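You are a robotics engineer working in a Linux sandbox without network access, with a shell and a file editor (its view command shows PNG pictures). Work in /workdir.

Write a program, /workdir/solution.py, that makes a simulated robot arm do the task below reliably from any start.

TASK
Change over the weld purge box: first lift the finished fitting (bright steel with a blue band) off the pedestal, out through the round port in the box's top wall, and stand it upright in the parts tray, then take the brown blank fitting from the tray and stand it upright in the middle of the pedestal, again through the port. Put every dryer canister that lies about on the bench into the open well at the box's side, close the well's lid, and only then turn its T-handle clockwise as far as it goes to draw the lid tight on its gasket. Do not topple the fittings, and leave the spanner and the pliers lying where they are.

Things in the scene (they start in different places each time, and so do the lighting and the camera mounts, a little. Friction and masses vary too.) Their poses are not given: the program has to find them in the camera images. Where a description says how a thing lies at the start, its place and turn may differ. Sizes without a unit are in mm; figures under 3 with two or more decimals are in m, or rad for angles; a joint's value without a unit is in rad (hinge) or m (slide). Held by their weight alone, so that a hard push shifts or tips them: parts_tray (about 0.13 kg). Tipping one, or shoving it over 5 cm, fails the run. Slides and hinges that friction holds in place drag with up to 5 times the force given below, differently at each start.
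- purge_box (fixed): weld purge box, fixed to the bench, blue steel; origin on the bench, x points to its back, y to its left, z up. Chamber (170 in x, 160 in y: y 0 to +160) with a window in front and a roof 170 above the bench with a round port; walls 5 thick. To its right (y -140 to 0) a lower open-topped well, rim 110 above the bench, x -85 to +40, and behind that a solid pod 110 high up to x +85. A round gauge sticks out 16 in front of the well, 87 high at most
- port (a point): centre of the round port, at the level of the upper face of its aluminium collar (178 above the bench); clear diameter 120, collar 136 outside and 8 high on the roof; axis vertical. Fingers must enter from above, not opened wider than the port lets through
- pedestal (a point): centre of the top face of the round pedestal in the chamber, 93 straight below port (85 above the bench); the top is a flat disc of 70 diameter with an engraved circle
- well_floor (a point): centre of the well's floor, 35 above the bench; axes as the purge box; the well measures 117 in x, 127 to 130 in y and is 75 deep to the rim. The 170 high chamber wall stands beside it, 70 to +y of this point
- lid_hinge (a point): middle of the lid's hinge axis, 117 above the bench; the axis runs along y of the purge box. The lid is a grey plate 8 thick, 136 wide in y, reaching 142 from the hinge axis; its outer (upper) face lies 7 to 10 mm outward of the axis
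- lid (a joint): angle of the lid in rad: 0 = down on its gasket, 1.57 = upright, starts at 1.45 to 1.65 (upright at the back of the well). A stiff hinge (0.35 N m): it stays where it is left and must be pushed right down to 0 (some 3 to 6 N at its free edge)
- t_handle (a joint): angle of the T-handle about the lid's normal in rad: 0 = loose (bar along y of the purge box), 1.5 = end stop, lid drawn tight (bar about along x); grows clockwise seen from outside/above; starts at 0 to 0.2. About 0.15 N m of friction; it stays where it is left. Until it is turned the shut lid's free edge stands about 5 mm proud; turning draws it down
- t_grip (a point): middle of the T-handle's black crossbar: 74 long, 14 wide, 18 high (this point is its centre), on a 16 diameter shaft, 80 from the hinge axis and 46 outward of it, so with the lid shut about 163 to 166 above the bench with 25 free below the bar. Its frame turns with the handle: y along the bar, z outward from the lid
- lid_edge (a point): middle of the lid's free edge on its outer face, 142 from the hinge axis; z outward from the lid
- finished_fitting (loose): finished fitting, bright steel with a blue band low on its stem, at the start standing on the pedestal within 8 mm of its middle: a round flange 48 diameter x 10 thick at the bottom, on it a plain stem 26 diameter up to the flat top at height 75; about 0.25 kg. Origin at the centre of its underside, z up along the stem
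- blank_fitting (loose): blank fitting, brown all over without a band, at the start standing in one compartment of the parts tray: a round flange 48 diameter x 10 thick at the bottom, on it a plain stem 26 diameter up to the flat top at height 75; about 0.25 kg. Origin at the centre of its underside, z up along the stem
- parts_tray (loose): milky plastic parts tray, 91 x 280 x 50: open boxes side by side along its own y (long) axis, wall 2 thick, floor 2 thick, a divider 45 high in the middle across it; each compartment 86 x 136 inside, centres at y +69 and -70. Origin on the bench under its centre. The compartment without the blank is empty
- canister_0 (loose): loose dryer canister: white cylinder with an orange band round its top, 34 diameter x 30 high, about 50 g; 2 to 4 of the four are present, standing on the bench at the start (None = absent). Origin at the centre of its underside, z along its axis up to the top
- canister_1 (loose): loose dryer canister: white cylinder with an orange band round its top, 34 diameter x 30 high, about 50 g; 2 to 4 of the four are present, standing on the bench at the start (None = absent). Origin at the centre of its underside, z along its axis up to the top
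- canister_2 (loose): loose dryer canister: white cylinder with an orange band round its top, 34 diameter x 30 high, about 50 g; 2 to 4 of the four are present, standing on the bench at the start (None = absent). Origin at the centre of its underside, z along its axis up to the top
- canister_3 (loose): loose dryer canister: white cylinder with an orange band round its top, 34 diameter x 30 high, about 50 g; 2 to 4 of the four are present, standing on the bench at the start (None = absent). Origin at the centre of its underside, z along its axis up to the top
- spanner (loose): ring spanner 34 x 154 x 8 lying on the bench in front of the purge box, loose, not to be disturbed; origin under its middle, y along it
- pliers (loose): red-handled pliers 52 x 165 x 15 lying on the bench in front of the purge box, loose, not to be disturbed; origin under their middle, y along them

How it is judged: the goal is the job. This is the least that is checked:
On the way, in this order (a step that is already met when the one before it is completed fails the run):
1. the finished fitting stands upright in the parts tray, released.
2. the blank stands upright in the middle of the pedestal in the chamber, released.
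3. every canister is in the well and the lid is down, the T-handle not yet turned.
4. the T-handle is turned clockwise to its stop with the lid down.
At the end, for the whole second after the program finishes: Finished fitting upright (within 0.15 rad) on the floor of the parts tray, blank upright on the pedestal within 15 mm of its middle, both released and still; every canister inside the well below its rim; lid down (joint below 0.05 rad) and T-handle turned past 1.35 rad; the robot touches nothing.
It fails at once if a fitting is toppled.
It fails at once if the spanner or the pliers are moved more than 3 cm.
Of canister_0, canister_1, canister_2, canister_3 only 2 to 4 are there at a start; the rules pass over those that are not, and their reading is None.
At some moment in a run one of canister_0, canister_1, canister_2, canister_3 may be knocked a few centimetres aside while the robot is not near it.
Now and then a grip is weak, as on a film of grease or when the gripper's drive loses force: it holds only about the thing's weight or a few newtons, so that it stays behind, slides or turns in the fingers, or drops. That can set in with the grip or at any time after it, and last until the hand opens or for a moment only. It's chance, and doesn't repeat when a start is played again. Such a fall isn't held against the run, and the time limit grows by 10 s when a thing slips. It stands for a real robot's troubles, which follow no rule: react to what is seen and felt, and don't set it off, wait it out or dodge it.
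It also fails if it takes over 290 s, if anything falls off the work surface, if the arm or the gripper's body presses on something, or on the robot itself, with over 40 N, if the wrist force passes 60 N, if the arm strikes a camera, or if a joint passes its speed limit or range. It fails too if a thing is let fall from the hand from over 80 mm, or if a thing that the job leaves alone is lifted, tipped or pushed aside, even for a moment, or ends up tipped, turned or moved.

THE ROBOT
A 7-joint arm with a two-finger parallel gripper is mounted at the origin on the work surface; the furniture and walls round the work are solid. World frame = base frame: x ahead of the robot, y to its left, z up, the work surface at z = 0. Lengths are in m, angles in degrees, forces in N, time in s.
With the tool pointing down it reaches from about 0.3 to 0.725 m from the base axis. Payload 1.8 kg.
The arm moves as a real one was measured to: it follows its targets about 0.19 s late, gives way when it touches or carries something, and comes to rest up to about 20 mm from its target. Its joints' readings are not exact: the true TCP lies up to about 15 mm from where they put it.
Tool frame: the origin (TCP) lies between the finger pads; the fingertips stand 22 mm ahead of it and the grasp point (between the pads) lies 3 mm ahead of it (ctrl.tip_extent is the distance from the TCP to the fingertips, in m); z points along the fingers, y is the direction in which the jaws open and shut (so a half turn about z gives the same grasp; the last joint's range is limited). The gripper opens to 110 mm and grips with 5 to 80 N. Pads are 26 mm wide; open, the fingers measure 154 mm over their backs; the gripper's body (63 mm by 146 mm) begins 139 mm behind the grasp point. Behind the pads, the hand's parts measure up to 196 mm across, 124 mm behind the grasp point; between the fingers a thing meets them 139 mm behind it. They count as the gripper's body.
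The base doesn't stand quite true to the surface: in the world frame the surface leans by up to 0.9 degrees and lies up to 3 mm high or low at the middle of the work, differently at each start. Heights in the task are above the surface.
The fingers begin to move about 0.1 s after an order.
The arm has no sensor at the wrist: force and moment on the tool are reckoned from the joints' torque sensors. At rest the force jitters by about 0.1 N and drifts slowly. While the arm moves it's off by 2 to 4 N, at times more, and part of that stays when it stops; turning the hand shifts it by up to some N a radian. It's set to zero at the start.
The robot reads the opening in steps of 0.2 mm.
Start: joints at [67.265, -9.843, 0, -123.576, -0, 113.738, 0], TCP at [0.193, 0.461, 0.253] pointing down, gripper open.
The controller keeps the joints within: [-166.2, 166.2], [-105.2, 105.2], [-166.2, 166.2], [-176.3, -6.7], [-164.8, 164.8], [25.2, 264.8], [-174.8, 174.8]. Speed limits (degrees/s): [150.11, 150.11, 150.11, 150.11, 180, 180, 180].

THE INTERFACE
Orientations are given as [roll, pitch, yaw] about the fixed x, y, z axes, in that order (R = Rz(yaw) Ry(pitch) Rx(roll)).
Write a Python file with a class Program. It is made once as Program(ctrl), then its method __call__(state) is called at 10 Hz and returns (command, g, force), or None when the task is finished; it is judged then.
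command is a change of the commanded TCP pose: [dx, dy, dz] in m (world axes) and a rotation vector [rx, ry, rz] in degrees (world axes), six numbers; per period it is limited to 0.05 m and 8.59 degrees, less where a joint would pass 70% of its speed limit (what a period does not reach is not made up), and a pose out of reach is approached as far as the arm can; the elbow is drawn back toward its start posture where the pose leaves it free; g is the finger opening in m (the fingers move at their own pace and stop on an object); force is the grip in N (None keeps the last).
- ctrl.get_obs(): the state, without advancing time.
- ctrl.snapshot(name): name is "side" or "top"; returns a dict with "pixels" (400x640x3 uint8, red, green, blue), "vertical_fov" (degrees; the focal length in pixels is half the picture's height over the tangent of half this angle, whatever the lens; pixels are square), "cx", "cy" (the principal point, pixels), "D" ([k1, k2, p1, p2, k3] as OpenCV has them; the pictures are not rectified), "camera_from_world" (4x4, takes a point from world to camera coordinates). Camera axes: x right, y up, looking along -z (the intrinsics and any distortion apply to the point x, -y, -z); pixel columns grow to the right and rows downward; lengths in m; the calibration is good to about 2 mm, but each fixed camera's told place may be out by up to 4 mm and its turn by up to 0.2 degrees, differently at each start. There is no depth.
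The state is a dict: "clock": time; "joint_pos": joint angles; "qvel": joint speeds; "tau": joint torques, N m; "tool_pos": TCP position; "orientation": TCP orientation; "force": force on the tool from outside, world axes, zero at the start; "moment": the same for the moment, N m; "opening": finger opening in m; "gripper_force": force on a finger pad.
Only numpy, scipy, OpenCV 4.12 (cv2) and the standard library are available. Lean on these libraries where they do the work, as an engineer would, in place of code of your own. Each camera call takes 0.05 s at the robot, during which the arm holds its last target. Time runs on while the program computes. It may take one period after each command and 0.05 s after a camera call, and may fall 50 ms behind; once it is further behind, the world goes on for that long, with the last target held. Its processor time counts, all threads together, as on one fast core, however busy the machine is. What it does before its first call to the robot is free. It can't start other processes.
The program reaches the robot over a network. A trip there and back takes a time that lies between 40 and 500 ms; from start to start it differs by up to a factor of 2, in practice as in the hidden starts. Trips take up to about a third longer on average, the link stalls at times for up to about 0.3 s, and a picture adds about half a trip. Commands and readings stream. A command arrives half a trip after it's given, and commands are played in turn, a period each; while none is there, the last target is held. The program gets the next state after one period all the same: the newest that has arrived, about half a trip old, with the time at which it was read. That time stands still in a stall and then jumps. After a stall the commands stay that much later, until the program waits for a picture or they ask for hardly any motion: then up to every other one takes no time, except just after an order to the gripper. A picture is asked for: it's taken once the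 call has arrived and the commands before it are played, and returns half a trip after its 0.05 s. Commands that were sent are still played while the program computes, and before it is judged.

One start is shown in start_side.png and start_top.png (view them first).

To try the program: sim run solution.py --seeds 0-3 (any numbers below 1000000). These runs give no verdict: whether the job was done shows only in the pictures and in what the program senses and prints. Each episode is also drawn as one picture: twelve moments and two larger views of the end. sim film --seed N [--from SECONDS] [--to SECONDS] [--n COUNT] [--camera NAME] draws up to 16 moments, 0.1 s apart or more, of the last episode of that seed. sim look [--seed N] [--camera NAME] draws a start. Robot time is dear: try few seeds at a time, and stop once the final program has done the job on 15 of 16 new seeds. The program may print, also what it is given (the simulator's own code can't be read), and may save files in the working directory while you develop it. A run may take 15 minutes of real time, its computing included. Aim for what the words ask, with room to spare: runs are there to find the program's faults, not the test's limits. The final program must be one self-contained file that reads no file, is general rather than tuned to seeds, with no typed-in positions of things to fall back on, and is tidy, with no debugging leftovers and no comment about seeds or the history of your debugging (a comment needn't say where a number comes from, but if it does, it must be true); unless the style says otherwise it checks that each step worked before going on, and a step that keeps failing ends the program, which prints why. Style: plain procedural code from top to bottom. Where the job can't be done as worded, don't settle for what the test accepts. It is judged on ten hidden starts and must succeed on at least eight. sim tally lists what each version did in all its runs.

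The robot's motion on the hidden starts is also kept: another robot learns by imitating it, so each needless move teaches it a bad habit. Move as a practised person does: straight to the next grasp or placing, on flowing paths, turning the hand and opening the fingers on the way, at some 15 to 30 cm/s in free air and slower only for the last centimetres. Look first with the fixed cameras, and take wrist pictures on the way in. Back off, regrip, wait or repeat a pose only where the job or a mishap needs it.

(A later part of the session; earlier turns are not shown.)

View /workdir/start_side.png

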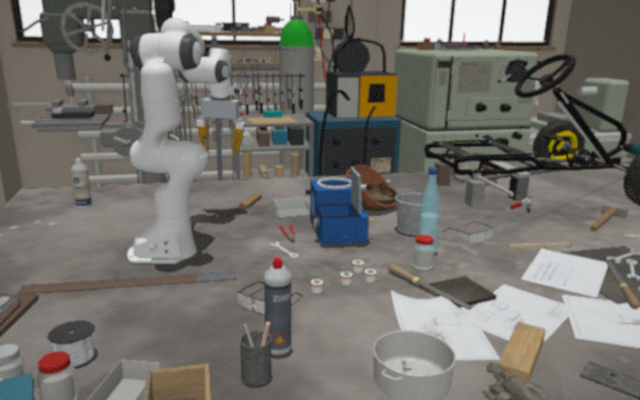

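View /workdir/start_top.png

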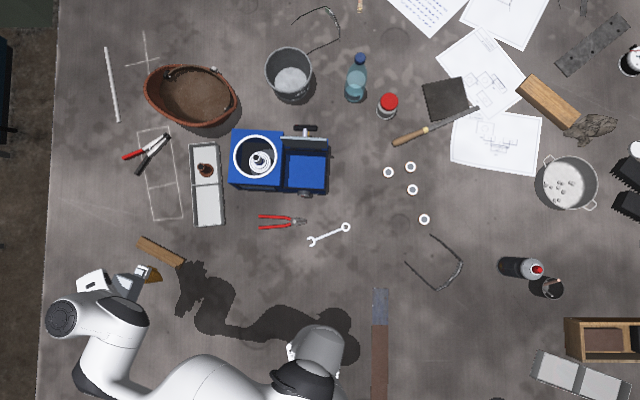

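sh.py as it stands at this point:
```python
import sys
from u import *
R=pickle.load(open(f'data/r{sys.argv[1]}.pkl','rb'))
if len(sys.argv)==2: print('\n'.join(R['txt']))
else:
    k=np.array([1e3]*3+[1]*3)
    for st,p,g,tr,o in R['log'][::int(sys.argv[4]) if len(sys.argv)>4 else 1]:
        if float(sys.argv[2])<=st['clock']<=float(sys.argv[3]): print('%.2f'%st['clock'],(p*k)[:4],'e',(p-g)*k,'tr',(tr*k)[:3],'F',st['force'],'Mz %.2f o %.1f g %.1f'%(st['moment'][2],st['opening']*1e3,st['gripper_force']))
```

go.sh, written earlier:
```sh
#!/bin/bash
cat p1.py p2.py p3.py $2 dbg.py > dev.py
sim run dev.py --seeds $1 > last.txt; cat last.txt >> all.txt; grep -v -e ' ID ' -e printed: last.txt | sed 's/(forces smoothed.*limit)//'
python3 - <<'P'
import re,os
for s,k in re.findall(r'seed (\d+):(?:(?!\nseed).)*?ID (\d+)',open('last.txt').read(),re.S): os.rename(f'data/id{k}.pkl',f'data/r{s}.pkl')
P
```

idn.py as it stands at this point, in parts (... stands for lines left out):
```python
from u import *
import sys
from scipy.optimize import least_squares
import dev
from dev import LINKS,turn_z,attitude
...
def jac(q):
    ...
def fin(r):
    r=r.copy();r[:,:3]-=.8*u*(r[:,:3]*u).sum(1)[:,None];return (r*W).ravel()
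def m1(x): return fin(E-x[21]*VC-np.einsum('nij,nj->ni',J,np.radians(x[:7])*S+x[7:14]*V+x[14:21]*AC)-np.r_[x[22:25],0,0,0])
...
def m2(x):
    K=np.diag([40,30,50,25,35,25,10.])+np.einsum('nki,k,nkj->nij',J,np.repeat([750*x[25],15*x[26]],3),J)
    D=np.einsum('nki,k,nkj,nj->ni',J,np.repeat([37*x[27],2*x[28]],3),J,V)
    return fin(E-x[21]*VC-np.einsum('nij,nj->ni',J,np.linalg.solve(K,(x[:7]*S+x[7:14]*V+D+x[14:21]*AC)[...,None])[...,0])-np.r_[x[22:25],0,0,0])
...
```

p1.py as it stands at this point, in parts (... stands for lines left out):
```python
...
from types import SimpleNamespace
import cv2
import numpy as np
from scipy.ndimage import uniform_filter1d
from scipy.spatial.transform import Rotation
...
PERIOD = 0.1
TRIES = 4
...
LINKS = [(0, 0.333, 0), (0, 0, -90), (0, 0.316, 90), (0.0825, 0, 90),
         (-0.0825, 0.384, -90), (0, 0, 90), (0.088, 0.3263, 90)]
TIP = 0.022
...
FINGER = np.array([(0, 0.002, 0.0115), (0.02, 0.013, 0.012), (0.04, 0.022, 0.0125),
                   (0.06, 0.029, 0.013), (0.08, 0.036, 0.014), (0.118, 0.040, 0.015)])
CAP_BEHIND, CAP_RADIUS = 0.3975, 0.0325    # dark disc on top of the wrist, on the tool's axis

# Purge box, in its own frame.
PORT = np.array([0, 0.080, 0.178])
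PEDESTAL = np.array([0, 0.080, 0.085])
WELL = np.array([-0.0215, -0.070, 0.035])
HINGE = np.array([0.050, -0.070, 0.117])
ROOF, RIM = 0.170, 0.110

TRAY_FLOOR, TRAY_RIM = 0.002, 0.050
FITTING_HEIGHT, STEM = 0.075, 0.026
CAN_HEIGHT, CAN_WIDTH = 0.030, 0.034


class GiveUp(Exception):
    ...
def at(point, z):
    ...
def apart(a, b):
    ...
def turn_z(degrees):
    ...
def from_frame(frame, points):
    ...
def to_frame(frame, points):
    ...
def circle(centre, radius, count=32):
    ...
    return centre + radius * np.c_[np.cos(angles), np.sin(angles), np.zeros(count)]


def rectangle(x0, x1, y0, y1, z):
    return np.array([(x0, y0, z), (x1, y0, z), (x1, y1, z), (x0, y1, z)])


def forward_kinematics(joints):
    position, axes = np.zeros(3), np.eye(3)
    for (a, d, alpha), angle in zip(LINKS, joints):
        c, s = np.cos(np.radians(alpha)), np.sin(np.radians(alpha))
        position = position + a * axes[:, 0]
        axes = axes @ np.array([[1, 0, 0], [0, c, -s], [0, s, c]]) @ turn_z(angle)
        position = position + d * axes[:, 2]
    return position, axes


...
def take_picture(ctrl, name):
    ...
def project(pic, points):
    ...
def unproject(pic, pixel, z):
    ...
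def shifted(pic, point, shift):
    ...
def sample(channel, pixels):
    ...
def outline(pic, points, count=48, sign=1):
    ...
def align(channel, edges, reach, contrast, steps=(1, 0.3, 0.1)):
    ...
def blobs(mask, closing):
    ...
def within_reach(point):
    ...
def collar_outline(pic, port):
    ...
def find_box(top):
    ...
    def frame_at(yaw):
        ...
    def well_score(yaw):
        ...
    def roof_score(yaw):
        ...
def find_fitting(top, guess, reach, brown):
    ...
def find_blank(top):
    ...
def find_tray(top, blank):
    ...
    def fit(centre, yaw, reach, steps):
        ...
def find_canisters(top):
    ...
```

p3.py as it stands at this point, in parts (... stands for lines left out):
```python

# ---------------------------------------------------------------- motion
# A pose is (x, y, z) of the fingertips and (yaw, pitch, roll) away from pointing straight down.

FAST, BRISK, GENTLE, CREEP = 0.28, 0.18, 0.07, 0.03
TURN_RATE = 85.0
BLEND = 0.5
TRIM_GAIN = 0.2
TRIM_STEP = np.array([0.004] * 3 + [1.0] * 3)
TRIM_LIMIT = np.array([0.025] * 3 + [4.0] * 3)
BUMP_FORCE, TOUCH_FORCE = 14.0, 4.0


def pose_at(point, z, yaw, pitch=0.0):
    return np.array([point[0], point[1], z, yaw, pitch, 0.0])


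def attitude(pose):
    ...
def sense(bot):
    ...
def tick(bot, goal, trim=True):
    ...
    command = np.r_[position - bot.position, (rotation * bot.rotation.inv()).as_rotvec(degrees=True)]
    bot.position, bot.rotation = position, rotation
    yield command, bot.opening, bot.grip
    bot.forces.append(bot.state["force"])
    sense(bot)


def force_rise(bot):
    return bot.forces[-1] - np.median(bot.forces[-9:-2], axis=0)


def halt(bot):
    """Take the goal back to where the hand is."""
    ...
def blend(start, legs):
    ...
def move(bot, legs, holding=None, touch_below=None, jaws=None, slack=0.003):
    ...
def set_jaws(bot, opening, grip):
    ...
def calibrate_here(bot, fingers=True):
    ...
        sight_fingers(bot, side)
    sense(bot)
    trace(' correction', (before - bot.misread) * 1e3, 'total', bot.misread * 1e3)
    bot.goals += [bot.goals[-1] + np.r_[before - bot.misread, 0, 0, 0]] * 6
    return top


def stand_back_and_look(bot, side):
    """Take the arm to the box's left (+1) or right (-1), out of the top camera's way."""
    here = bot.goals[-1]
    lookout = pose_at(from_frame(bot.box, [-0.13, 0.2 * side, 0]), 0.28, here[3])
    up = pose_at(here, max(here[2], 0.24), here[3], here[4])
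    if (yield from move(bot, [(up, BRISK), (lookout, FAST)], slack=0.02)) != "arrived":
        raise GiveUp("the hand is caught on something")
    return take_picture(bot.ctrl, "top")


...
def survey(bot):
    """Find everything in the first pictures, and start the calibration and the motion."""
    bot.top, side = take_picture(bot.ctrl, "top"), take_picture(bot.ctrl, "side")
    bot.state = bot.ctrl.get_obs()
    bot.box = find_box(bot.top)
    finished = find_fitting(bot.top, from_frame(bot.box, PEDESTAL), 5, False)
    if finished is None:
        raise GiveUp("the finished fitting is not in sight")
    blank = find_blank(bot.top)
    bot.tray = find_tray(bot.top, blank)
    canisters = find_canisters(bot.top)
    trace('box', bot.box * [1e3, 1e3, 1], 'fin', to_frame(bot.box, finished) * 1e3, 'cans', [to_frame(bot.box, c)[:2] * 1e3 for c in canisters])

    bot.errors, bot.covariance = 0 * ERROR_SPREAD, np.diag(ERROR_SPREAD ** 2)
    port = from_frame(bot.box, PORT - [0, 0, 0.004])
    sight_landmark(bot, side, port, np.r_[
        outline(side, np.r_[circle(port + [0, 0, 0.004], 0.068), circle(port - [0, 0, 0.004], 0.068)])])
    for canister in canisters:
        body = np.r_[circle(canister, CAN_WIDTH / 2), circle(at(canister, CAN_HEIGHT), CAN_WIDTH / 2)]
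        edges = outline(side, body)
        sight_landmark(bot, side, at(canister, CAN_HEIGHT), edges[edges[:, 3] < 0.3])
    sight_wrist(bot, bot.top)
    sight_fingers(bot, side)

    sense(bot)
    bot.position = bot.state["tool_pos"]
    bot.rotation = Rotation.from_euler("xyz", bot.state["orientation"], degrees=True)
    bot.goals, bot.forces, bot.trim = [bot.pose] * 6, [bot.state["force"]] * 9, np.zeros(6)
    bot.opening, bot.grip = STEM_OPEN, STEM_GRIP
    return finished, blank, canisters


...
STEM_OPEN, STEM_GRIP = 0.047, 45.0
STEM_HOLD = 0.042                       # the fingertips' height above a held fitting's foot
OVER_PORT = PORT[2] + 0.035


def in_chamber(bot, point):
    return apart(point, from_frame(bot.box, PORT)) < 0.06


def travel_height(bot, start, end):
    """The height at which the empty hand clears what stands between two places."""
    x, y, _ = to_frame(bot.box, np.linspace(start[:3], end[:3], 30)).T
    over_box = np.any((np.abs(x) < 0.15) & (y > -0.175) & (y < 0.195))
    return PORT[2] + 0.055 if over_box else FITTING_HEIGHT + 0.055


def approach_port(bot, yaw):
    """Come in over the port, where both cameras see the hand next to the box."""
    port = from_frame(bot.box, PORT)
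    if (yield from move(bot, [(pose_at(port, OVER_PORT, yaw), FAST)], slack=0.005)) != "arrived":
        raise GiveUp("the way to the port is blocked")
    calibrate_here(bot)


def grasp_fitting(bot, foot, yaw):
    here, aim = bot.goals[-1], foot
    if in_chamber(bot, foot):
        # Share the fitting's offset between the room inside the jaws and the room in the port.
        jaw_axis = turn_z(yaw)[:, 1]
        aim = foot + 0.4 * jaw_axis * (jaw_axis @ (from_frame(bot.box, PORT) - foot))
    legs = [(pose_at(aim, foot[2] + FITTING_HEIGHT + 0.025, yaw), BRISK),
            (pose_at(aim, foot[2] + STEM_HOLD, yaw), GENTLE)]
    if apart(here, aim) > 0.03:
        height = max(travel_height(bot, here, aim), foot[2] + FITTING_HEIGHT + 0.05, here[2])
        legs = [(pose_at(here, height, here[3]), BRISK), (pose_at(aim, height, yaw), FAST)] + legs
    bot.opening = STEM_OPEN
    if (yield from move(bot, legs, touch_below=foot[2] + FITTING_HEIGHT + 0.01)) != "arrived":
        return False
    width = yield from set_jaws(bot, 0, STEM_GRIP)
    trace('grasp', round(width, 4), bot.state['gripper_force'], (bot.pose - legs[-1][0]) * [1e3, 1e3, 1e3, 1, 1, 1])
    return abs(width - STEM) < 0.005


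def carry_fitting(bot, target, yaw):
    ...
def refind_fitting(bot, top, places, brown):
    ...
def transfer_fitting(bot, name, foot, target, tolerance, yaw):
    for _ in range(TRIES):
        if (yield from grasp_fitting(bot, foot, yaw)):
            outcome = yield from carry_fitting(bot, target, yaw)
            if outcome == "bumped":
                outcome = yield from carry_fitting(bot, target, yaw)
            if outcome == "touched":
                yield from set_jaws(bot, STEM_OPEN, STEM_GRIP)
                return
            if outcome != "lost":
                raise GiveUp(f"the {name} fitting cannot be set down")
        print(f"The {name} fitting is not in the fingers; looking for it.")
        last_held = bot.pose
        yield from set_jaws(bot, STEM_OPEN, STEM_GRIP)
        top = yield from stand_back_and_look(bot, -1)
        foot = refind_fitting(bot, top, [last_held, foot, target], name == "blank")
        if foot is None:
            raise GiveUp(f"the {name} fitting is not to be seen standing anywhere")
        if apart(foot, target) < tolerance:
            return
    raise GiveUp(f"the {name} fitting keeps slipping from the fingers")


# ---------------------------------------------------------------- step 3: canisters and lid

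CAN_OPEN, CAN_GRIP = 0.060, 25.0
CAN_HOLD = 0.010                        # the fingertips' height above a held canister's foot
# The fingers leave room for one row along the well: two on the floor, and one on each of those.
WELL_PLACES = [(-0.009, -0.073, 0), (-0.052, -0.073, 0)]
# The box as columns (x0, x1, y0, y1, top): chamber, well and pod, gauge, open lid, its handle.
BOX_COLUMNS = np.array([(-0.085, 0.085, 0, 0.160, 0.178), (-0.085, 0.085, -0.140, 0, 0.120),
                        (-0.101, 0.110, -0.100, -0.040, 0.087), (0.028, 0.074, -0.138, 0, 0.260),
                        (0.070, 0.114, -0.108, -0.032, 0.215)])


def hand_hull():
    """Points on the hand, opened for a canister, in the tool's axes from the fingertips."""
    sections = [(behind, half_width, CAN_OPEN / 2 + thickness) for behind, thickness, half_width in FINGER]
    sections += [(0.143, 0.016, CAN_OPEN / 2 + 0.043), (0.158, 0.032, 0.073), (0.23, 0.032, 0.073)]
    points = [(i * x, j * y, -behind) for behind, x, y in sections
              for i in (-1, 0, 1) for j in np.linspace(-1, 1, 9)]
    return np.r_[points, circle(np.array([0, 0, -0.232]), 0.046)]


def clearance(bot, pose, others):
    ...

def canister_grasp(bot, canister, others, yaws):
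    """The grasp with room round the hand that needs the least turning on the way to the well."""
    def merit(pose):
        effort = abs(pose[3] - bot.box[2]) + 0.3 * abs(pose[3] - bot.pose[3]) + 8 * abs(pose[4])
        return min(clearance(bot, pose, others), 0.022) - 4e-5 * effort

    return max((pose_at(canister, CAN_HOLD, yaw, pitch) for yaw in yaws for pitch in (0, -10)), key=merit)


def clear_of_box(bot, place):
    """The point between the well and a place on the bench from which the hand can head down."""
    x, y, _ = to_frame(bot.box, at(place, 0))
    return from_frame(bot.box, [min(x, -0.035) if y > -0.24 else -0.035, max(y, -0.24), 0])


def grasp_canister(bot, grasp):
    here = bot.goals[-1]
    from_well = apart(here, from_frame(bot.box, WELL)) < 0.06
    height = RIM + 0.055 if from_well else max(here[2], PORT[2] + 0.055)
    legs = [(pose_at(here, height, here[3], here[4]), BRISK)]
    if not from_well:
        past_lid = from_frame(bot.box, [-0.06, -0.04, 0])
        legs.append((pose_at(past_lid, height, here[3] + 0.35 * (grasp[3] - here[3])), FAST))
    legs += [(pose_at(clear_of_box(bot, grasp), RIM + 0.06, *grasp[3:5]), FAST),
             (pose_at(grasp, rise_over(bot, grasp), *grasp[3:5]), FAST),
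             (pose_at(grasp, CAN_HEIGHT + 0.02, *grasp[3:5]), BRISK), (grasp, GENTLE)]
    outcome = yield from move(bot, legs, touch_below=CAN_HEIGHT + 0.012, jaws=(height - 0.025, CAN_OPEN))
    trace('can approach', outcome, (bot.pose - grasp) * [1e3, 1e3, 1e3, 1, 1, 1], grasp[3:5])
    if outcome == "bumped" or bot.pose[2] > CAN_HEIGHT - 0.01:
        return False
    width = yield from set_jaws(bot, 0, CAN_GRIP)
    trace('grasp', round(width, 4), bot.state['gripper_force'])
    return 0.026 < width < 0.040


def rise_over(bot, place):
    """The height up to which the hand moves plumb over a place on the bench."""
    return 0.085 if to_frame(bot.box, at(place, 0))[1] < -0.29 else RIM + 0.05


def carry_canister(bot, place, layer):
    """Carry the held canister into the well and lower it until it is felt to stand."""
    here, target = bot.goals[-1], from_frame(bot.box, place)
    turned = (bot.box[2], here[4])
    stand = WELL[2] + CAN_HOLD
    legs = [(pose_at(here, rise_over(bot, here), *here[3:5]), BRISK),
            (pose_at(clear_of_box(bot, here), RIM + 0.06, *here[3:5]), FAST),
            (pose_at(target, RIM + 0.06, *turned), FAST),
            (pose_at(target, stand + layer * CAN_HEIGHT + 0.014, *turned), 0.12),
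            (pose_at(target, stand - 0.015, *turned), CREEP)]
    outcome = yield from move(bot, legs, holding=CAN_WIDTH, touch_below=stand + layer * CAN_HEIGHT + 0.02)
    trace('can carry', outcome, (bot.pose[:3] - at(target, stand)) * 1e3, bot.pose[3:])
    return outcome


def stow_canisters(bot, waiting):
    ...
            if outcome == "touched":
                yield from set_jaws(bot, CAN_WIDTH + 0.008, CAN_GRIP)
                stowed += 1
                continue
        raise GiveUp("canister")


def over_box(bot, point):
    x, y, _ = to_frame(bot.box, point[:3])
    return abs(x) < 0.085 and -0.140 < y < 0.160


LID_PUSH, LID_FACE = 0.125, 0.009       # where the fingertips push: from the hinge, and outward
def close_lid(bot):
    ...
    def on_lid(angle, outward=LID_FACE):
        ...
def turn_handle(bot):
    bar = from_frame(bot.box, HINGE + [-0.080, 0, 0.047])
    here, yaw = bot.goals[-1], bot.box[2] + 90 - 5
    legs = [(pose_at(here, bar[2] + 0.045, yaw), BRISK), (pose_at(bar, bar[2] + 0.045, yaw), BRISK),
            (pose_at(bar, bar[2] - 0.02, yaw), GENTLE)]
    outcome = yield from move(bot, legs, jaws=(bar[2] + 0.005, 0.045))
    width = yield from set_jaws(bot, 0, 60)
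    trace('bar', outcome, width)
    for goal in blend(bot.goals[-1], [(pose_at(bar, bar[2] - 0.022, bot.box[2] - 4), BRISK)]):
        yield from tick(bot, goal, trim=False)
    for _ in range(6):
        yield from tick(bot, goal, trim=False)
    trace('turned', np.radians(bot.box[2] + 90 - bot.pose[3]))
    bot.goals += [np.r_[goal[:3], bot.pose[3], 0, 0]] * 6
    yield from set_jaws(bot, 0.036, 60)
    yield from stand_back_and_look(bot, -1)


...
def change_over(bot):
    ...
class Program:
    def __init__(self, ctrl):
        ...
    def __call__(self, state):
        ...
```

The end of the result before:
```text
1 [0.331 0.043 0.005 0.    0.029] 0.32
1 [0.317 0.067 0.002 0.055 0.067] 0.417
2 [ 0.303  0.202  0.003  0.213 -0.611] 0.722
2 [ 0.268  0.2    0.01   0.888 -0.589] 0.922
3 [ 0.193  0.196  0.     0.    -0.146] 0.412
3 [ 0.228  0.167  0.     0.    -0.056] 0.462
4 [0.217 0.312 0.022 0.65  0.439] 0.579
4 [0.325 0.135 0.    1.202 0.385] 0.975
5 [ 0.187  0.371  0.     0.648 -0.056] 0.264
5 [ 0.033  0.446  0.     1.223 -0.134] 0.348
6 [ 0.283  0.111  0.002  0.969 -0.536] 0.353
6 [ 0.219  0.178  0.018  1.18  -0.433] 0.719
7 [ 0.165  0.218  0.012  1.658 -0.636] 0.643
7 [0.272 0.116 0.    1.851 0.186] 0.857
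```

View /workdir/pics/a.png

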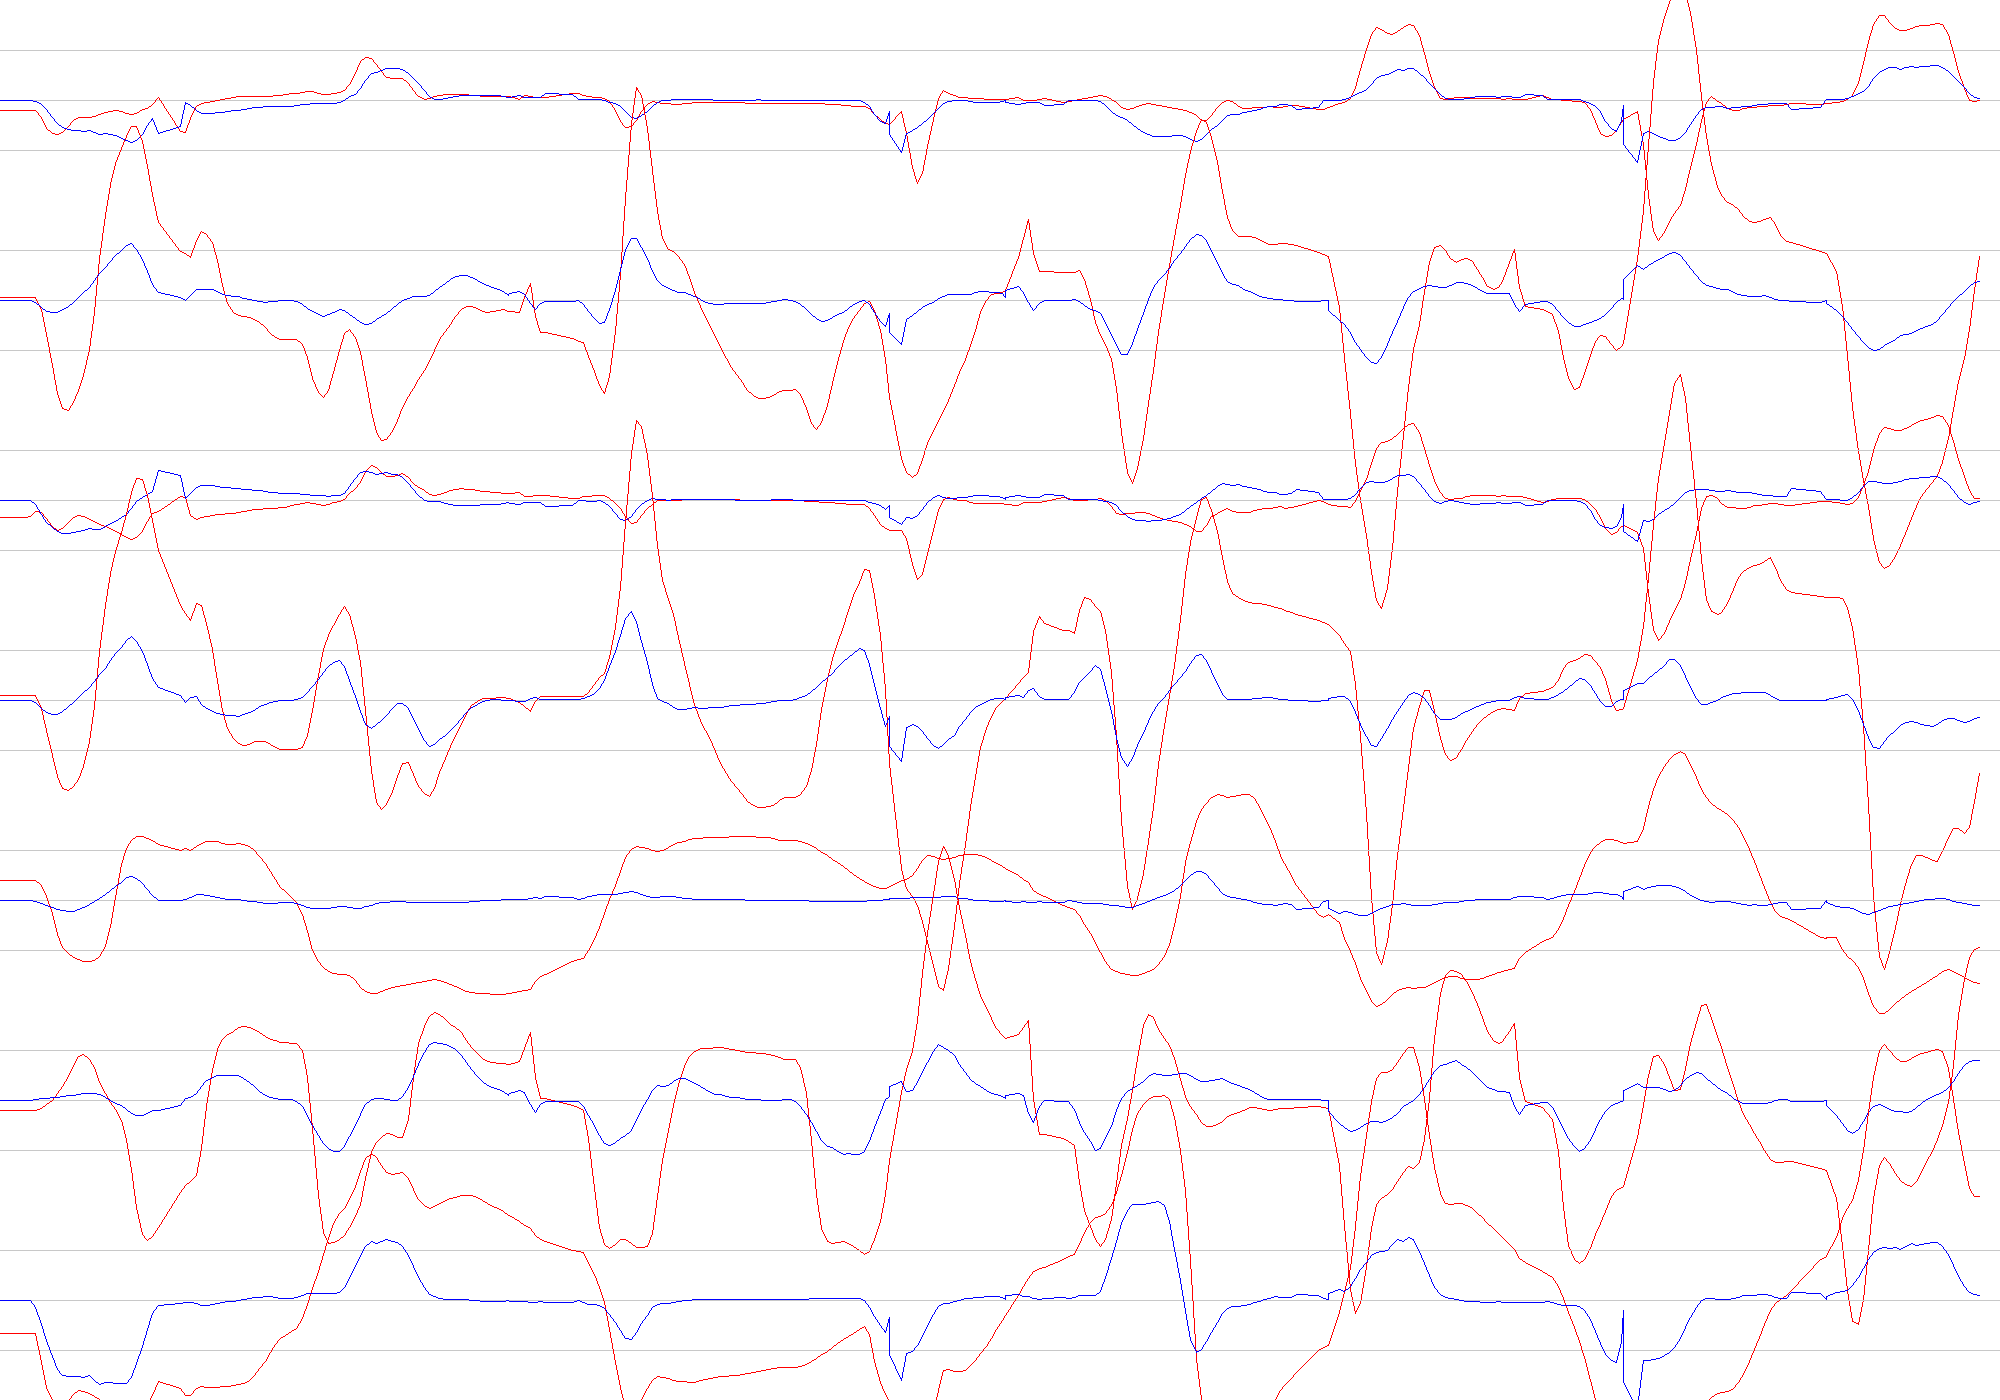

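```bash
cd /workdir; sed '/^E=\[\]/,$d' idn.py > idn3.py; cat >> idn3.py <<'E'
from scipy.signal import lfilter
Dt=[]
for L in sets:
    n=len(L);q=np.array([l[0]['joint_pos'] for l in L]);t=np.array([l[0]['clock'] for l in L])
    J=np.array([jac(q[min(i+4,n-1)]) for i in range(n)])
    dx=np.array([np.r_[L[i][3]-L[max(i-1,0)][3],(L[i][4]*L[max(i-1,0)][4].inv()).as_rotvec()] for i in range(n)])
    dq=np.degrees(np.einsum('nij,nj->ni',np.linalg.pinv(J),dx))
    lagd=np.array([[np.r_[L[max(i-k,0)][3]-L[i][1],(L[max(i-k,0)][4]*L[i][2].inv()).as_rotvec()] for k in range(10)] for i in range(n)])
    ok=np.array([i>8 and np.abs(np.diff(t[i-8:i+1])-.1).max()<.02 and np.linalg.norm(L[i][0]['force'])<6 for i in range(n)])
    vel=np.gradient(np.array([l[1] for l in L]),axis=0);w=np.array([(L[min(i+1,n-1)][2]*L[max(i-1,0)][2].inv()).as_rotvec()/2 for i in range(n)])
    Dt.append((J,dq,lagd,ok,np.c_[vel,w]))
W=np.array([1,1,1,.15,.15,.03])*1e3
def model(x,hyb,off=False):
    out=[]
    for k,(J,dq,lagd,ok,vel) in enumerate(Dt):
        h=np.r_[0,0,x[0],x[1]**np.arange(7)];h/=h.sum()
        S=np.zeros_like(dq);s=np.zeros(7)
        for i in range(len(dq)): s=np.clip(s+dq[i]/x[2],-1,1);S[i]=s
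        d=np.radians(x[3:10]*S+x[10:17]*dq*10)
        if hyb:
            Kq=np.array([40,30,50,25,35,25,10.]);K=np.diag(Kq)+np.einsum('nki,k,nkj->nij',J,np.repeat([750*x[17],15*x[18]],3),J);d=np.linalg.solve(K,(d*Kq)[...,None])[...,0]
        r=(np.einsum('k,nkj->nj',h,lagd)-(0 if off else lfilter(h,1,np.einsum('nij,nj->ni',J,d),axis=0)))*W
        r=r[ok];v=(vel*W)[ok]
        r-=np.median(r,axis=0)
        r-=v*((r*v).sum(1)/((v*v).sum(1)*1.03+20))[:,None]
        out.append(r)
    return np.r_[np.vstack(out).ravel(),x[10]*1e3,x[12]*1e3,0,0,0,0]
x0=np.r_[.5,.5,.7,np.zeros(14),.2,.2]
for hyb,off in((0,1),(0,0),(1,0)):
    r=least_squares(model,x0,args=(hyb,off),loss='soft_l1',max_nfev=40);print(r.cost,r.fun.reshape(-1,6).std(0),np.abs(r.fun.reshape(-1,6)).max(0),r.x[:3],r.x[3:17].reshape(2,7),r.x[17:],sep='\n')
E
python3 idn3.py 2
```

```text
3726.020376215159
[6.645 3.726 2.565 2.165 2.027 0.567]
[20.114 10.925 15.867  4.541  4.962  1.239]
[-0.405  0.382  0.7  ]
[[0. 0. 0. 0. 0. 0. 0.]
 [0. 0. 0. 0. 0. 0. 0.]]
[0.2 0.2]
1941.9538532278302
[3.23  2.062 2.685 1.176 1.225 0.311]
[ 8.999 14.905 12.462  3.388  3.888  0.99 ]
[-0.322  0.305  1.741]
[[-0.117  0.03   0.214  0.168  1.081  0.775  1.048]
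 [ 0.     0.058 -0.015  0.057  0.052  0.059  0.014]]
[0.2 0.2]
1780.2528323747488
[2.999 2.076 2.292 1.118 1.197 0.337]
[ 7.689  6.1   11.997  2.936  3.958  0.993]
[-0.388  0.193  1.682]
[[-0.165  0.382 -0.159  0.79   1.27   1.497  1.633]
 [ 0.     0.071 -0.     0.086  0.033  0.042 -0.006]]
[ 0.111 -0.058]
```

```bash
cd /workdir; python3 - <<'E'
def sub(s,a,b):
    assert a in s,a
    return s.replace(a,b)
def between(s,a,b,new):
    i=s.index(a);j=s.index(b,i);return s[:i]+new+s[j:]
s=open('p1.py').read()
s=between(s,'def forward_kinematics','# ---','''def link_frames(joints):
    position, axes, frames = np.zeros(3), np.eye(3), []
    for (a, d, alpha), angle in zip(LINKS, joints):
        c, s = np.cos(np.radians(alpha)), np.sin(np.radians(alpha))
        position = position + a * axes[:, 0]
        axes = axes @ np.array([[1, 0, 0], [0, c, -s], [0, s, c]]) @ turn_z(angle)
        position = position + d * axes[:, 2]
        frames.append((position, axes))
    return frames


def forward_kinematics(joints):
    return link_frames(joints)[-1]


def jacobian(joints):
    """The TCP's shift (m) and turn (degrees) per degree of each joint."""
    frames = link_frames(joints)
    origins = np.array([position for position, _ in frames])
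    hinges = np.array([axes[:, 2] for _, axes in frames])
    return np.c_[np.radians(np.cross(hinges, origins[-1] - origins)), hinges].T


''')
s=sub(s,'ROOF, RIM = 0.170, 0.110\n','''BAR = HINGE + [-0.080, 0, 0.047]           # the T-handle's crossbar, with the lid shut
ROOF, RIM = 0.170, 0.110
# The box as columns (x0, x1, y0, y1, top): chamber, well and pod, gauge, open lid, its handle.
BOX_COLUMNS = np.array([(-0.085, 0.085, 0, 0.160, 0.178), (-0.085, 0.085, -0.140, 0, 0.120),
                        (-0.101, 0.110, -0.100, -0.040, 0.087), (0.028, 0.074, -0.138, 0, 0.260),
                        (0.070, 0.114, -0.108, -0.032, 0.215)])
''')
s+='''
def find_tumbled(top):
    """Canister-sized white lumps on the bench, as (foot, direction of the orange end)."""
    ground = cv2.medianBlur(top.red.astype(np.uint8), 31)
    labels, stats, _ = blobs(top.red > 1.25 * ground + 8, 3)
    areas, found = stats[:, cv2.CC_STAT_AREA], []
    for label in 1 + np.flatnonzero((areas > 40) & (areas < 180)):
        rows, columns = np.nonzero(labels == label)
        centre, size, _ = cv2.minAreaRect(np.c_[columns, rows])
        middle = unproject(top, centre, CAN_HEIGHT)
        white = np.median(top.white[rows, columns] / top.red[rows, columns]) > 0.85
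        if white and 4.5 < min(size) and max(size) < 14 and within_reach(middle):
            warmest = np.argsort((top.red - top.blue)[rows, columns])[-10:]
            axis = unproject(top, (columns[warmest].mean(), rows[warmest].mean()), CAN_HEIGHT) - middle
            found.append((at(middle, 0), np.degrees(np.arctan2(axis[1], axis[0]))))
    return found


def find_handle_angle(top, box):
    """The T-handle's angle in degrees, or None if its black bar is not seen on the shut lid."""
    shade, bar = cv2.log(top.green + 10), from_frame(box, BAR)

    def score(angle):
        corners = np.r_[rectangle(-0.007, 0.007, -0.037, 0.037, BAR[2] - 0.009),
                        rectangle(-0.007, 0.007, -0.037, 0.037, BAR[2] + 0.009)]
        edges = outline(top, from_frame([bar[0], bar[1], box[2] - angle], corners), 60, -1)
        return align(shade, edges, 2, 0.5, (1, 0.25))[1]

    angle = max(range(-10, 110), key=score)
    trace('handle seen', angle, score(angle))
    return angle if score(angle) > 0.3 else None

'''
open('p1.py','w').write(s)

s=open('p3.py').read()
s=sub(s,'BUMP_FORCE, TOUCH','''# Per joint: how much later than the first it follows (s), and its dead band from friction (degrees).
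JOINT_LAG = np.array([0, 0.06, 0, 0.06, 0.05, 0.06, 0.01])
JOINT_PLAY = np.array([0, 0.05, 0, 0.15, 1.0, 0.75, 1.1])
PLAY_TRAVEL = 1.7
BUMP_FORCE, TOUCH''')
s=between(s,'def tick','def force_rise','''def lead(bot, goal):
    """The shift and turn to add to a command so that the joints' lag and friction cancel."""
    last, rates = bot.goals[-1], jacobian(bot.state["joint_pos"])
    turn = (attitude(goal) * attitude(last).inv()).as_rotvec(degrees=True)
    step = np.clip(np.linalg.pinv(rates) @ np.r_[(goal - last)[:3], turn], -9, 9)
    bot.friction = np.clip(bot.friction + step / PLAY_TRAVEL, -1, 1)
    return rates @ (JOINT_PLAY * bot.friction + JOINT_LAG * step / PERIOD)


def tick(bot, goal, trim=True):
    """One period toward a pose. In free air the trim takes up what error remains."""
    if trim:
        recent = np.array(bot.goals[-HISTORY:-1])
        error = np.clip(bot.pose, recent.min(axis=0), recent.max(axis=0)) - bot.pose
        gain = TRIM_GAIN / (1 + (apart(recent[0], recent[-1]) / 0.04) ** 2)
        bot.trim = np.clip(bot.trim + gain * np.clip(error, -TRIM_STEP, TRIM_STEP), -TRIM_LIMIT, TRIM_LIMIT)
    ahead, trimmed = lead(bot, goal), goal + bot.trim
    bot.goals.append(goal)
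    position = trimmed[:3] + bot.misread - attitude(trimmed).apply([0, 0, TIP]) + ahead[:3]
    rotation = Rotation.from_rotvec(ahead[3:], degrees=True) * attitude(trimmed)
    command = np.r_[position - bot.position, (rotation * bot.rotation.inv()).as_rotvec(degrees=True)]
    bot.position, bot.rotation = position, rotation
    yield command, bot.opening, bot.grip
    bot.forces.append(bot.state["force"])
    sense(bot)


''')
s=s.replace('] * 6','] * HISTORY').replace('BLEND = 0.5\n','BLEND = 0.5\nHISTORY = 7                             # periods within which the readings catch up with a goal\n')
s=sub(s,'[bot.state["force"]] * 9, np.zeros(6)','[bot.state["force"]] * 9, np.zeros(6)\n    bot.trim[2], bot.friction = SAG, np.zeros(7)')
s=sub(s,'TRIM_GAIN = 0.2\n','SAG = 0.005\nTRIM_GAIN = 0.18\n')
s=between(s,'def stand_back_and_look','# ---','''def over_the_top(bot, end, least):
    """Legs up from where the hand is and across to above a pose, clear of the box."""
    here = bot.goals[-1]
    x, y, _ = to_frame(bot.box, np.linspace(here[:3], end[:3], 40)).T[:, :, None]
    x0, x1, y0, y1, top = BOX_COLUMNS.T
    near = np.max([x0 - x, x - x1, y0 - y, y - y1], axis=0).min(axis=0) < 0.04
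    height = max([least, *(top[near] + 0.05)])
    return [(pose_at(here, height, *here[3:5]), BRISK), (pose_at(end, height, *end[3:5]), FAST)]


def stand_back_and_look(bot, side):
    """Take the arm to the box's left (+1) or right (-1), out of the top camera's way."""
    lookout = pose_at(from_frame(bot.box, [-0.10, 0.19 * side, 0]), 0, bot.goals[-1][3])
    for _ in range(2):
        if (yield from move(bot, over_the_top(bot, lookout, 0.23), slack=0.03)) == "arrived":
            return take_picture(bot.ctrl, "top")
    raise GiveUp("the hand is caught on something")


''')
s=between(s,'def travel_height','def approach_port','')
s=between(s,'        height = max(travel_height','    bot.opening = STEM_OPEN\n    if (yield','        legs = over_the_top(bot, legs[0][0], foot[2] + FITTING_HEIGHT + 0.05) + legs\n')
s=between(s,'WELL_PLACES =','def hand_hull','WELL_PLACES = [(-0.007, -0.072, 0), (-0.051, -0.072, 0)]\nOVER_RIM = RIM + 0.06\n\n\n')
s=s.replace('RIM + 0.06,','OVER_RIM,')
s=between(s,'def carry_canister','def over_box','''def lower_canister(bot, legs, place, layer):
    """After the given legs, lower the held canister into the well until it is felt to stand."""
    target, turned = from_frame(bot.box, place), (bot.box[2], bot.goals[-1][4])
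    entry = target + 0.3 * (from_frame(bot.box, WELL) - target)
    stand = WELL[2] + CAN_HOLD + layer * CAN_HEIGHT
    legs = legs + [(pose_at(entry, OVER_RIM, *turned), FAST),
                   (pose_at(target, max(RIM - 0.015, stand + 0.015), *turned), 0.12),
                   (pose_at(target, stand + 0.012, *turned), 0.1),
                   (pose_at(target, WELL[2] - 0.012, *turned), CREEP)]
    outcome = yield from move(bot, legs, holding=CAN_WIDTH, touch_below=stand + 0.02)
    trace('can carry', outcome, (bot.pose[:3] - at(target, stand)) * 1e3, bot.pose[3:])
    return outcome


def carry_canister(bot, stowed, jumbled):
    """Take the held canister to a place below the well's rim; False if it slips out on the way."""
    here = bot.goals[-1]
    legs = [(pose_at(here, rise_over(bot, here), *here[3:5]), BRISK),
            (pose_at(clear_of_box(bot, here), OVER_RIM, *here[3:5]), FAST)]
    for attempt in range(TRIES):
        layer = 2 if jumbled or attempt else stowed // 2
        outcome = yield from lower_canister(bot, legs, WELL_PLACES[(stowed + attempt) % 2], layer)
        if outcome == "lost":
            return False
        if bot.pose[2] - CAN_HOLD + CAN_HEIGHT < RIM - 0.004 and over_well(bot, bot.pose):
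            yield from set_jaws(bot, CAN_WIDTH + 0.008, CAN_GRIP)
            return True
        legs = [(pose_at(bot.goals[-1], OVER_RIM, *bot.goals[-1][3:5]), BRISK)]
    raise GiveUp("there is no room for a canister in the well")


def stow_canisters(bot, waiting):
    """Put every canister into the well; returns a top picture taken with the arm beside the box."""
    clutter = [foot for foot, _ in find_tumbled(bot.top) if not among(foot, waiting)]
    stowed, mishaps, jumbled, lying = 0, 0, False, []
    top = clear_view = calibrate_here(bot, fingers=False)
    while True:
        # Trust what is seen now; a canister that the arm hides is taken to be where it was.
        seen = [foot for foot in find_canisters(top) if not over_box(bot, foot)]
        hidden = sorted((foot for foot in waiting if not among(foot, seen)),
                        key=lambda foot: -min([apart(foot, other) for other in seen], default=0))
        trace('seen', len(seen), 'of', len(waiting))
        waiting = seen + hidden[:max(len(waiting) - len(seen), 0)]
        if not waiting:
            return clear_view
        grasps = []
        for i, foot in enumerate(waiting[:len(seen)] or waiting):
            axes = [axis for place, axis in lying if among(foot, [place])]
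            yaws = axes[0] % 90 - np.array([0, 90]) if axes else bot.box[2] + np.arange(-90, 91, 15)
            grasps.append((*canister_grasp(bot, foot, waiting[:i] + waiting[i + 1:], yaws), i))
        _, grasp, i = max(grasps, key=lambda choice: choice[0])
        last_known = waiting.pop(i)

        if (yield from grasp_canister(bot, grasp)):
            clear_view = calibrate_here(bot, fingers=False)
            if (yield from carry_canister(bot, stowed, jumbled)):
                stowed += 1
                top = calibrate_here(bot, fingers=False)
                continue
            last_known = bot.pose

        mishaps += 1
        if mishaps > 2 * TRIES:
            raise GiveUp("the canisters keep getting away")
        print("A canister is not in the fingers; looking for it.")
        fell_at_well = apart(last_known, from_frame(bot.box, WELL)) < 0.13
        bot.opening = CAN_WIDTH + 0.008 if bot.opening == 0 else bot.opening
        top = yield from stand_back_and_look(bot, 1)
        standing = [foot for foot in find_canisters(top) if not over_box(bot, foot)]
        lying = [(foot, axis) for foot, axis in find_tumbled(top)
                 if not over_box(bot, foot) and not among(foot, standing + clutter)]
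        lying.sort(key=lambda lump: apart(lump[0], last_known))
        lying = lying[:max(len(waiting) + 1 - len(standing), 0)]
        trace('standing', standing, 'lying', lying)
        if len(standing) + len(lying) > len(waiting):
            waiting = standing + [foot for foot, _ in lying]
        elif fell_at_well:
            stowed, jumbled = stowed + 1, True
        else:
            raise GiveUp("a canister has gone out of sight or reach")


def among(point, others):
    return any(apart(point, other) < 0.015 for other in others)


def over_well(bot, point):
    return apart(point, from_frame(bot.box, WELL)) < 0.06


''')
s=between(s,'''    return max((pose_at(canister''','def clear_of_box','''    poses = [pose_at(canister, CAN_HOLD, yaw, pitch) for yaw in yaws for pitch in (0, -10)]
    return max(((merit(pose), pose) for pose in poses), key=lambda choice: choice[0])


''')
s=sub(s,'0.026 < width < 0.040','0.020 < width < 0.040')
s=sub(s,'abs(width - STEM) < 0.005','0.6 * STEM < width < STEM + 0.004')
s=sub(s,'apart(here, from_frame(bot.box, WELL)) < 0.06','over_well(bot, here)')
s=sub(s,"    yield from stand_back_and_look(bot, -1)\n\n\n# ---","    find_handle_angle((yield from stand_back_and_look(bot, 1)), bot.box)\n\n\n# ---")
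open('p3.py','w').write(s)
E
time ./go.sh 0-3; for s in 0 1 2 3; do python3 sh.py $s | grep -v -e learn -e ' hand ' -e landmark; done
```

```text
seed 0: ran (34.78 s, 0.1 s of it while the program computed)
  peaks : {'wrist_N': 39.23, 'joint_speed': 0.36}
    32.9 A canister is not in the fingers; looking for it.
    33.1 Stopped: the hand is caught on something.
seed 1: ran (83.88 s, 0.29 s of it while the program computed)
  peaks : {'wrist_N': 16.44, 'joint_speed': 0.46}
    21.4 A canister is not in the fingers; looking for it.
    30.3 A canister is not in the fingers; looking for it.
seed 2: ran (61.58 s, 0.19 s of it while the program computed)
  peaks : {'wrist_N': 16.44, 'joint_speed': 0.46}
seed 3: ran (58.36 s, 0.11 s of it while the program computed)
  peaks : {'wrist_N': 16.87, 'joint_speed': 0.47}
seed 0 drawn, picture: /workdir/pics/film_20_0.png
seed 1 drawn, picture: /workdir/pics/film_20_1.png
seed 2 drawn, picture: /workdir/pics/film_20_2.png
seed 3 drawn, picture: /workdir/pics/film_20_3.png
4 run
0.0 fitting False 0.69310015
0.0 fitting True 0.54204345
0.0 box [506.5 -14.2  -6.6] fin [ 3.8 84.5 85. ] cans [array([ 129.2, -176. ]), array([ -58.7, -339.5])]
2.9  correction [-0.8 -0.1 -2.2] total [ 0.7 -1.8  5.1]
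5.2 grasp 0.0229 44.99469602793397 [ 0.1  1.2  2.1 -0.2 -0.4  0. ]
9.7 carry touched [ 1.3 -0.1  4.7] [83.2 -0.  -0.5]
10.1  correction [-0.3 -0.2 -0.9] total [1.3 0.1 7.2]
13.3 grasp 0.0229 44.9681892502349 [ 0.8  2.1  0.  -0.1 -0.2  0.1]
18.1 carry touched [ 1.4  3.8 -2. ] [83.  -0.3 -0.4]
18.5  correction [0.1 0.1 0. ] total [ 1.6 -1.7  6.1]
18.5 seen 2 of 2
23.5 can approach arrived [ 3.1 -2.  -3.2 -0.  -0.   0.2] [-6.6  0. ]
24.0 grasp 0.0307 24.996260991320014
24.0  correction [0.4 0.2 0.1] total [ 1.4 -4.5  5.3]
29.7 can carry arrived [  3.1  -0.9 -10.9] [-6.6 -0.5 -0.2]
30.3  correction [ 0. -0.  0.] total [ 2.1 -2.8  5.6]
30.3 seen 1 of 1
32.9 can approach bumped [-99.   18.8 148.5   1.6   0.8  -0.4] [-51.6   0. ]
32.9 PRINT A canister is not in the fingers; looking for it.
0.0 fitting False 0.7464296
0.0 fitting True 0.59438735
0.0 box [506.7 123.    6.5] fin [-1.5 79.9 85. ] cans [array([  42.1, -265. ]), array([  -2.9, -377.5]), array([ -94.1, -511.7]), array([-226.6, -401.6])]
2.4  correction [-1.7  0.6 -2.6] total [ 8.  -5.7  2.3]
4.7 grasp 0.0228 45.00198995944629 [-0.7  1.5  2.  -0.2 -0.4  0.1]
8.5 carry touched [ 0.6 -0.3  2.8] [90.2  0.  -0.3]
8.9  correction [-0.2  0.2  1. ] total [ 9.7 -3.7  1.3]
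11.9 grasp 0.0229 44.99833939054952 [ 1.1  0.3 -0.2 -0.   0.1 -0.1]
15.8 carry touched [-2.   3.7 -0.2] [89.9 -0.6  0.1]
16.1  correction [ 0.1 -0.   0. ] total [ 8.7 -5.7  1.4]
16.1 seen 4 of 4
20.1 can approach arrived [ 0.2 -0.9  2.5 -0.6  0.3 -0.2] [6.5 0. ]
20.5 grasp 0.0305 25.001796538126655
20.5  correction [ 0.1 -0.1  0.1] total [ 7.6 -9.3  2. ]
21.4 can carry lost [  71.3 -182.1   -0.8] [ 6.2 -0.1  0.8]
21.4 PRINT A canister is not in the fingers; looking for it.
24.9 standing [array([ 0.6, -0.1,  0. ]), array([ 0.5, -0.3,  0. ]), array([ 0.5, -0.4,  0. ]), array([ 0.3, -0.3,  0. ])] lying []
24.9 seen 4 of 4
28.9 can approach arrived [ 0.6 -0.9  1.9 -0.   0.1  0. ] [6.5 0. ]
29.4 grasp 0.0294 25.10145486841793
29.4  correction [ 0.1 -0.1  0. ] total [ 7.6 -9.1  1.9]
30.3 can carry lost [  70.2 -170.6   -1.3] [ 7.  -0.1  0.7]
30.3 PRINT A canister is not in the fingers; looking for it.
33.7 standing [array([ 0.6, -0.1,  0. ]), array([ 0.5, -0.3,  0. ]), array([ 0.5, -0.4,  0. ]), array([ 0.3, -0.3,  0. ])] lying []
33.7 seen 4 of 4
37.8 can approach arrived [ 0.3 -0.8  2.  -0.1  0.1 -0. ] [6.5 0. ]
38.2 grasp 0.0294 25.002499577240087
38.2  correction [0. 0. 0.] total [ 7.7 -8.9  1.9]
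41.9 can carry touched [-1.  -0.9  1.9] [ 6.6  0.  -0. ]
42.2  correction [ 0. -0. -0.] total [ 8.5 -6.9  1.4]
42.2 seen 3 of 3
46.4 can approach arrived [ 0.6  2.6  2.4  0.2 -0.4  0.3] [6.5 0. ]
46.8 grasp 0.0294 24.999924815492705
46.8  correction [ 0.   0.1 -0. ] total [  6.4 -10.    2.3]
50.3 can carry touched [ 0.1 -4.7  1.5] [ 6.5  0.  -0.2]
50.6  correction [ 0. -0. -0.] total [ 8.3 -6.6  1.4]
50.6 seen 2 of 2
55.4 can approach arrived [ 0.9  2.2 -0.1  0.7 -0.3 -0. ] [6.5 0. ]
55.8 grasp 0.0297 25.000173034422914
55.8  correction [-0.1  0.2 -0.1] total [  5.2 -10.2   2.7]
59.4 can carry touched [-0.1 -4.2 -1. ] [ 6.6  0.1 -0.2]
59.7  correction [ 0. -0. -0.] total [ 8.3 -7.2  1.5]
59.7 seen 1 of 1
63.6 can approach arrived [-0.2  2.7  0.9 -0.4 -0.2  0.3] [6.5 0. ]
64.0 grasp 0.0295 24.99908057623543
64.0  correction [-0.   0.4 -0. ] total [ 5.3 -9.7  2.4]
67.9 can carry touched [ 2.4 -1.2 -0.1] [ 6.6 -0.2 -0.3]
68.2  correction [ 0.  0. -0.] total [ 8.1 -7.   1.5]
68.2 seen 0 of 0
74.8 lid [ 5.9  6.3 -6.2] 4.622515193075053 15.467362223877478
77.5 bar arrived 0.01122
79.7 turned 1.6057286201775605
82.1 handle seen 87 0.67159694
0.0 fitting False 0.7091233
0.0 fitting True 0.51301014
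0.0 box [593.8  64.5  -5.4] fin [ 1.8 82.  85. ] cans [array([   9.2, -383.2]), array([ -68.5, -536.9]), array([ -97.1, -315.5])]
2.9  correction [-2.5 -0.6 -3.1] total [ 2.  -3.6  5.5]
5.2 grasp 0.0228 44.965316635061754 [-0.2 -0.2  1.4  0.4 -0.1  0.1]
9.4 carry touched [-0.5 -2.2  2.1] [84.7  0.  -0.2]
9.8  correction [-0.1 -0.  -0.2] total [ 2.8 -1.9  6.7]
13.1 grasp 0.0229 45.0011040874233 [ 2.5  1.3  1.3  0.8 -0.1  0.1]
17.5 carry touched [0.8 1.8 0. ] [84.2 -0.5 -0.3]
18.0  correction [ 0.1 -0.1  0.1] total [ 2.6 -3.5  5.9]
18.0 seen 3 of 3
23.3 can approach arrived [ 6.3  0.2 -5.  -0.  -0.4  0.7] [-5.4  0. ]
23.8 grasp 0.0305 24.987966435382987
23.8  correction [ 1.  -0.5  0.6] total [ 1.5 -5.2  2.6]
28.0 can carry touched [-0.8 -0.6 -1.6] [-5.9 -0.4 -0.3]
28.4  correction [0.  0.1 0. ] total [ 2.5 -3.3  4.3]
28.4 seen 2 of 2
33.5 can approach arrived [ 1.3  4.6  4.   0.8 -0.2 -0.1] [-5.4  0. ]
34.2 grasp 0.0305 25.023510630937835
34.2  correction [0.5 0.  0. ] total [-0.1 -6.3  1.3]
38.8 can carry touched [ 0.8 -3.2  1.1] [-5.6 -0.3 -0.1]
39.3  correction [-0.  0.  0.] total [ 2.3 -3.2  3.9]
39.3 seen 1 of 1
43.2 can approach arrived [ 0.3  2.8  0.8 -0.2 -0.2  0.4] [-5.4  0. ]
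43.6 grasp 0.0305 24.999606222409056
43.6  correction [ 0.1  0.  -0. ] total [ 1.2 -4.6  2.1]
46.9 can carry touched [ 2.2 -6.7  1.7] [-5.2  0.2 -0.6]
47.4  correction [ 0.  0. -0.] total [ 2.1 -3.6  4.2]
47.4 seen 0 of 0
54.6 lid [10.2  4.1 -7.1] 6.085894481458751 15.976311686868103
55.1 bar bumped 0.000495
57.3 turned 1.6548338929447315
59.7 handle seen 5 0.69324464
0.0 fitting False 0.6629239
0.0 fitting True 0.5208603
0.0 box [507.   81.4   1.7] fin [-3.1 79.5 85. ] cans [array([  75.3, -437.8]), array([ -56.7, -412.2]), array([ -72.4, -487.7])]
2.6  correction [-0.  -0.  -0.7] total [ 6.  -0.1  4.4]
4.9 grasp 0.0228 44.97267892555101 [-0.5  1.5  2.1 -0.2 -0.4  0.1]
8.9 carry touched [-1.1  2.   1.5] [91.2 -0.4  0.1]
9.3  correction [ 0.3 -0.1  0.2] total [6.6 3.8 3.2]
12.7 grasp 0.0228 44.98796475440031 [ 2.9 -0.8  0.7  0.2  0.6 -0.2]
16.7 carry touched [-0.7  2.5 -0.2] [91.  -0.4 -0.3]
17.1  correction [ 0.1 -0.2  0.1] total [6.3 0.7 4.1]
17.1 seen 3 of 3
21.4 can approach arrived [ 0.2  0.7  1.4 -0.4  0.2  0.1] [1.7 0. ]
21.8 grasp 0.0305 25.00607281923294
21.8  correction [ 1.2 -0.5  1.2] total [ 2.8 -2.9  4. ]
25.8 can carry touched [-1.2 -0.2  1.4] [ 1.7 -0.   0.1]
26.1  correction [ 0.  -0.2 -0. ] total [5.9 0.3 3.1]
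26.1 seen 2 of 2
30.4 can approach arrived [ 0.2  2.6  0.1  0.4 -0.4  0.1] [31.7  0. ]
30.8 grasp 0.0305 24.99968972057104
30.8  correction [ 0.1 -0.1  0. ] total [ 3.  -2.2  2.8]
34.9 can carry touched [ 1.5 -1.9 -3.6] [ 1.9 -0.3 -0.1]
35.2  correction [ 0.  -0.1 -0. ] total [5.8 0.8 2.7]
35.2 seen 1 of 1
40.0 can approach arrived [-0.1  2.9  1.7  0.8 -0.2  0.2] [1.7 0. ]
40.5 grasp 0.029 25.00058371340856
40.5  correction [ 0.  -0.1  0. ] total [ 2.1 -2.4  2.9]
44.0 can carry touched [-1.8 -5.9  2.2] [ 1.4  0.6 -0.2]
44.4  correction [-0. -0. -0.] total [5.6 0.2 3.1]
44.4 seen 0 of 0
51.4 lid [  6.5   6.8 -10.9] 8.019555636006857 17.439759621167678
51.9 bar bumped 0.000495
54.1 turned 1.6378602955715247
56.5 handle seen 9 0.7188403

real	3m11.752s
user	0m0.058s
sys	0m0.042s
```

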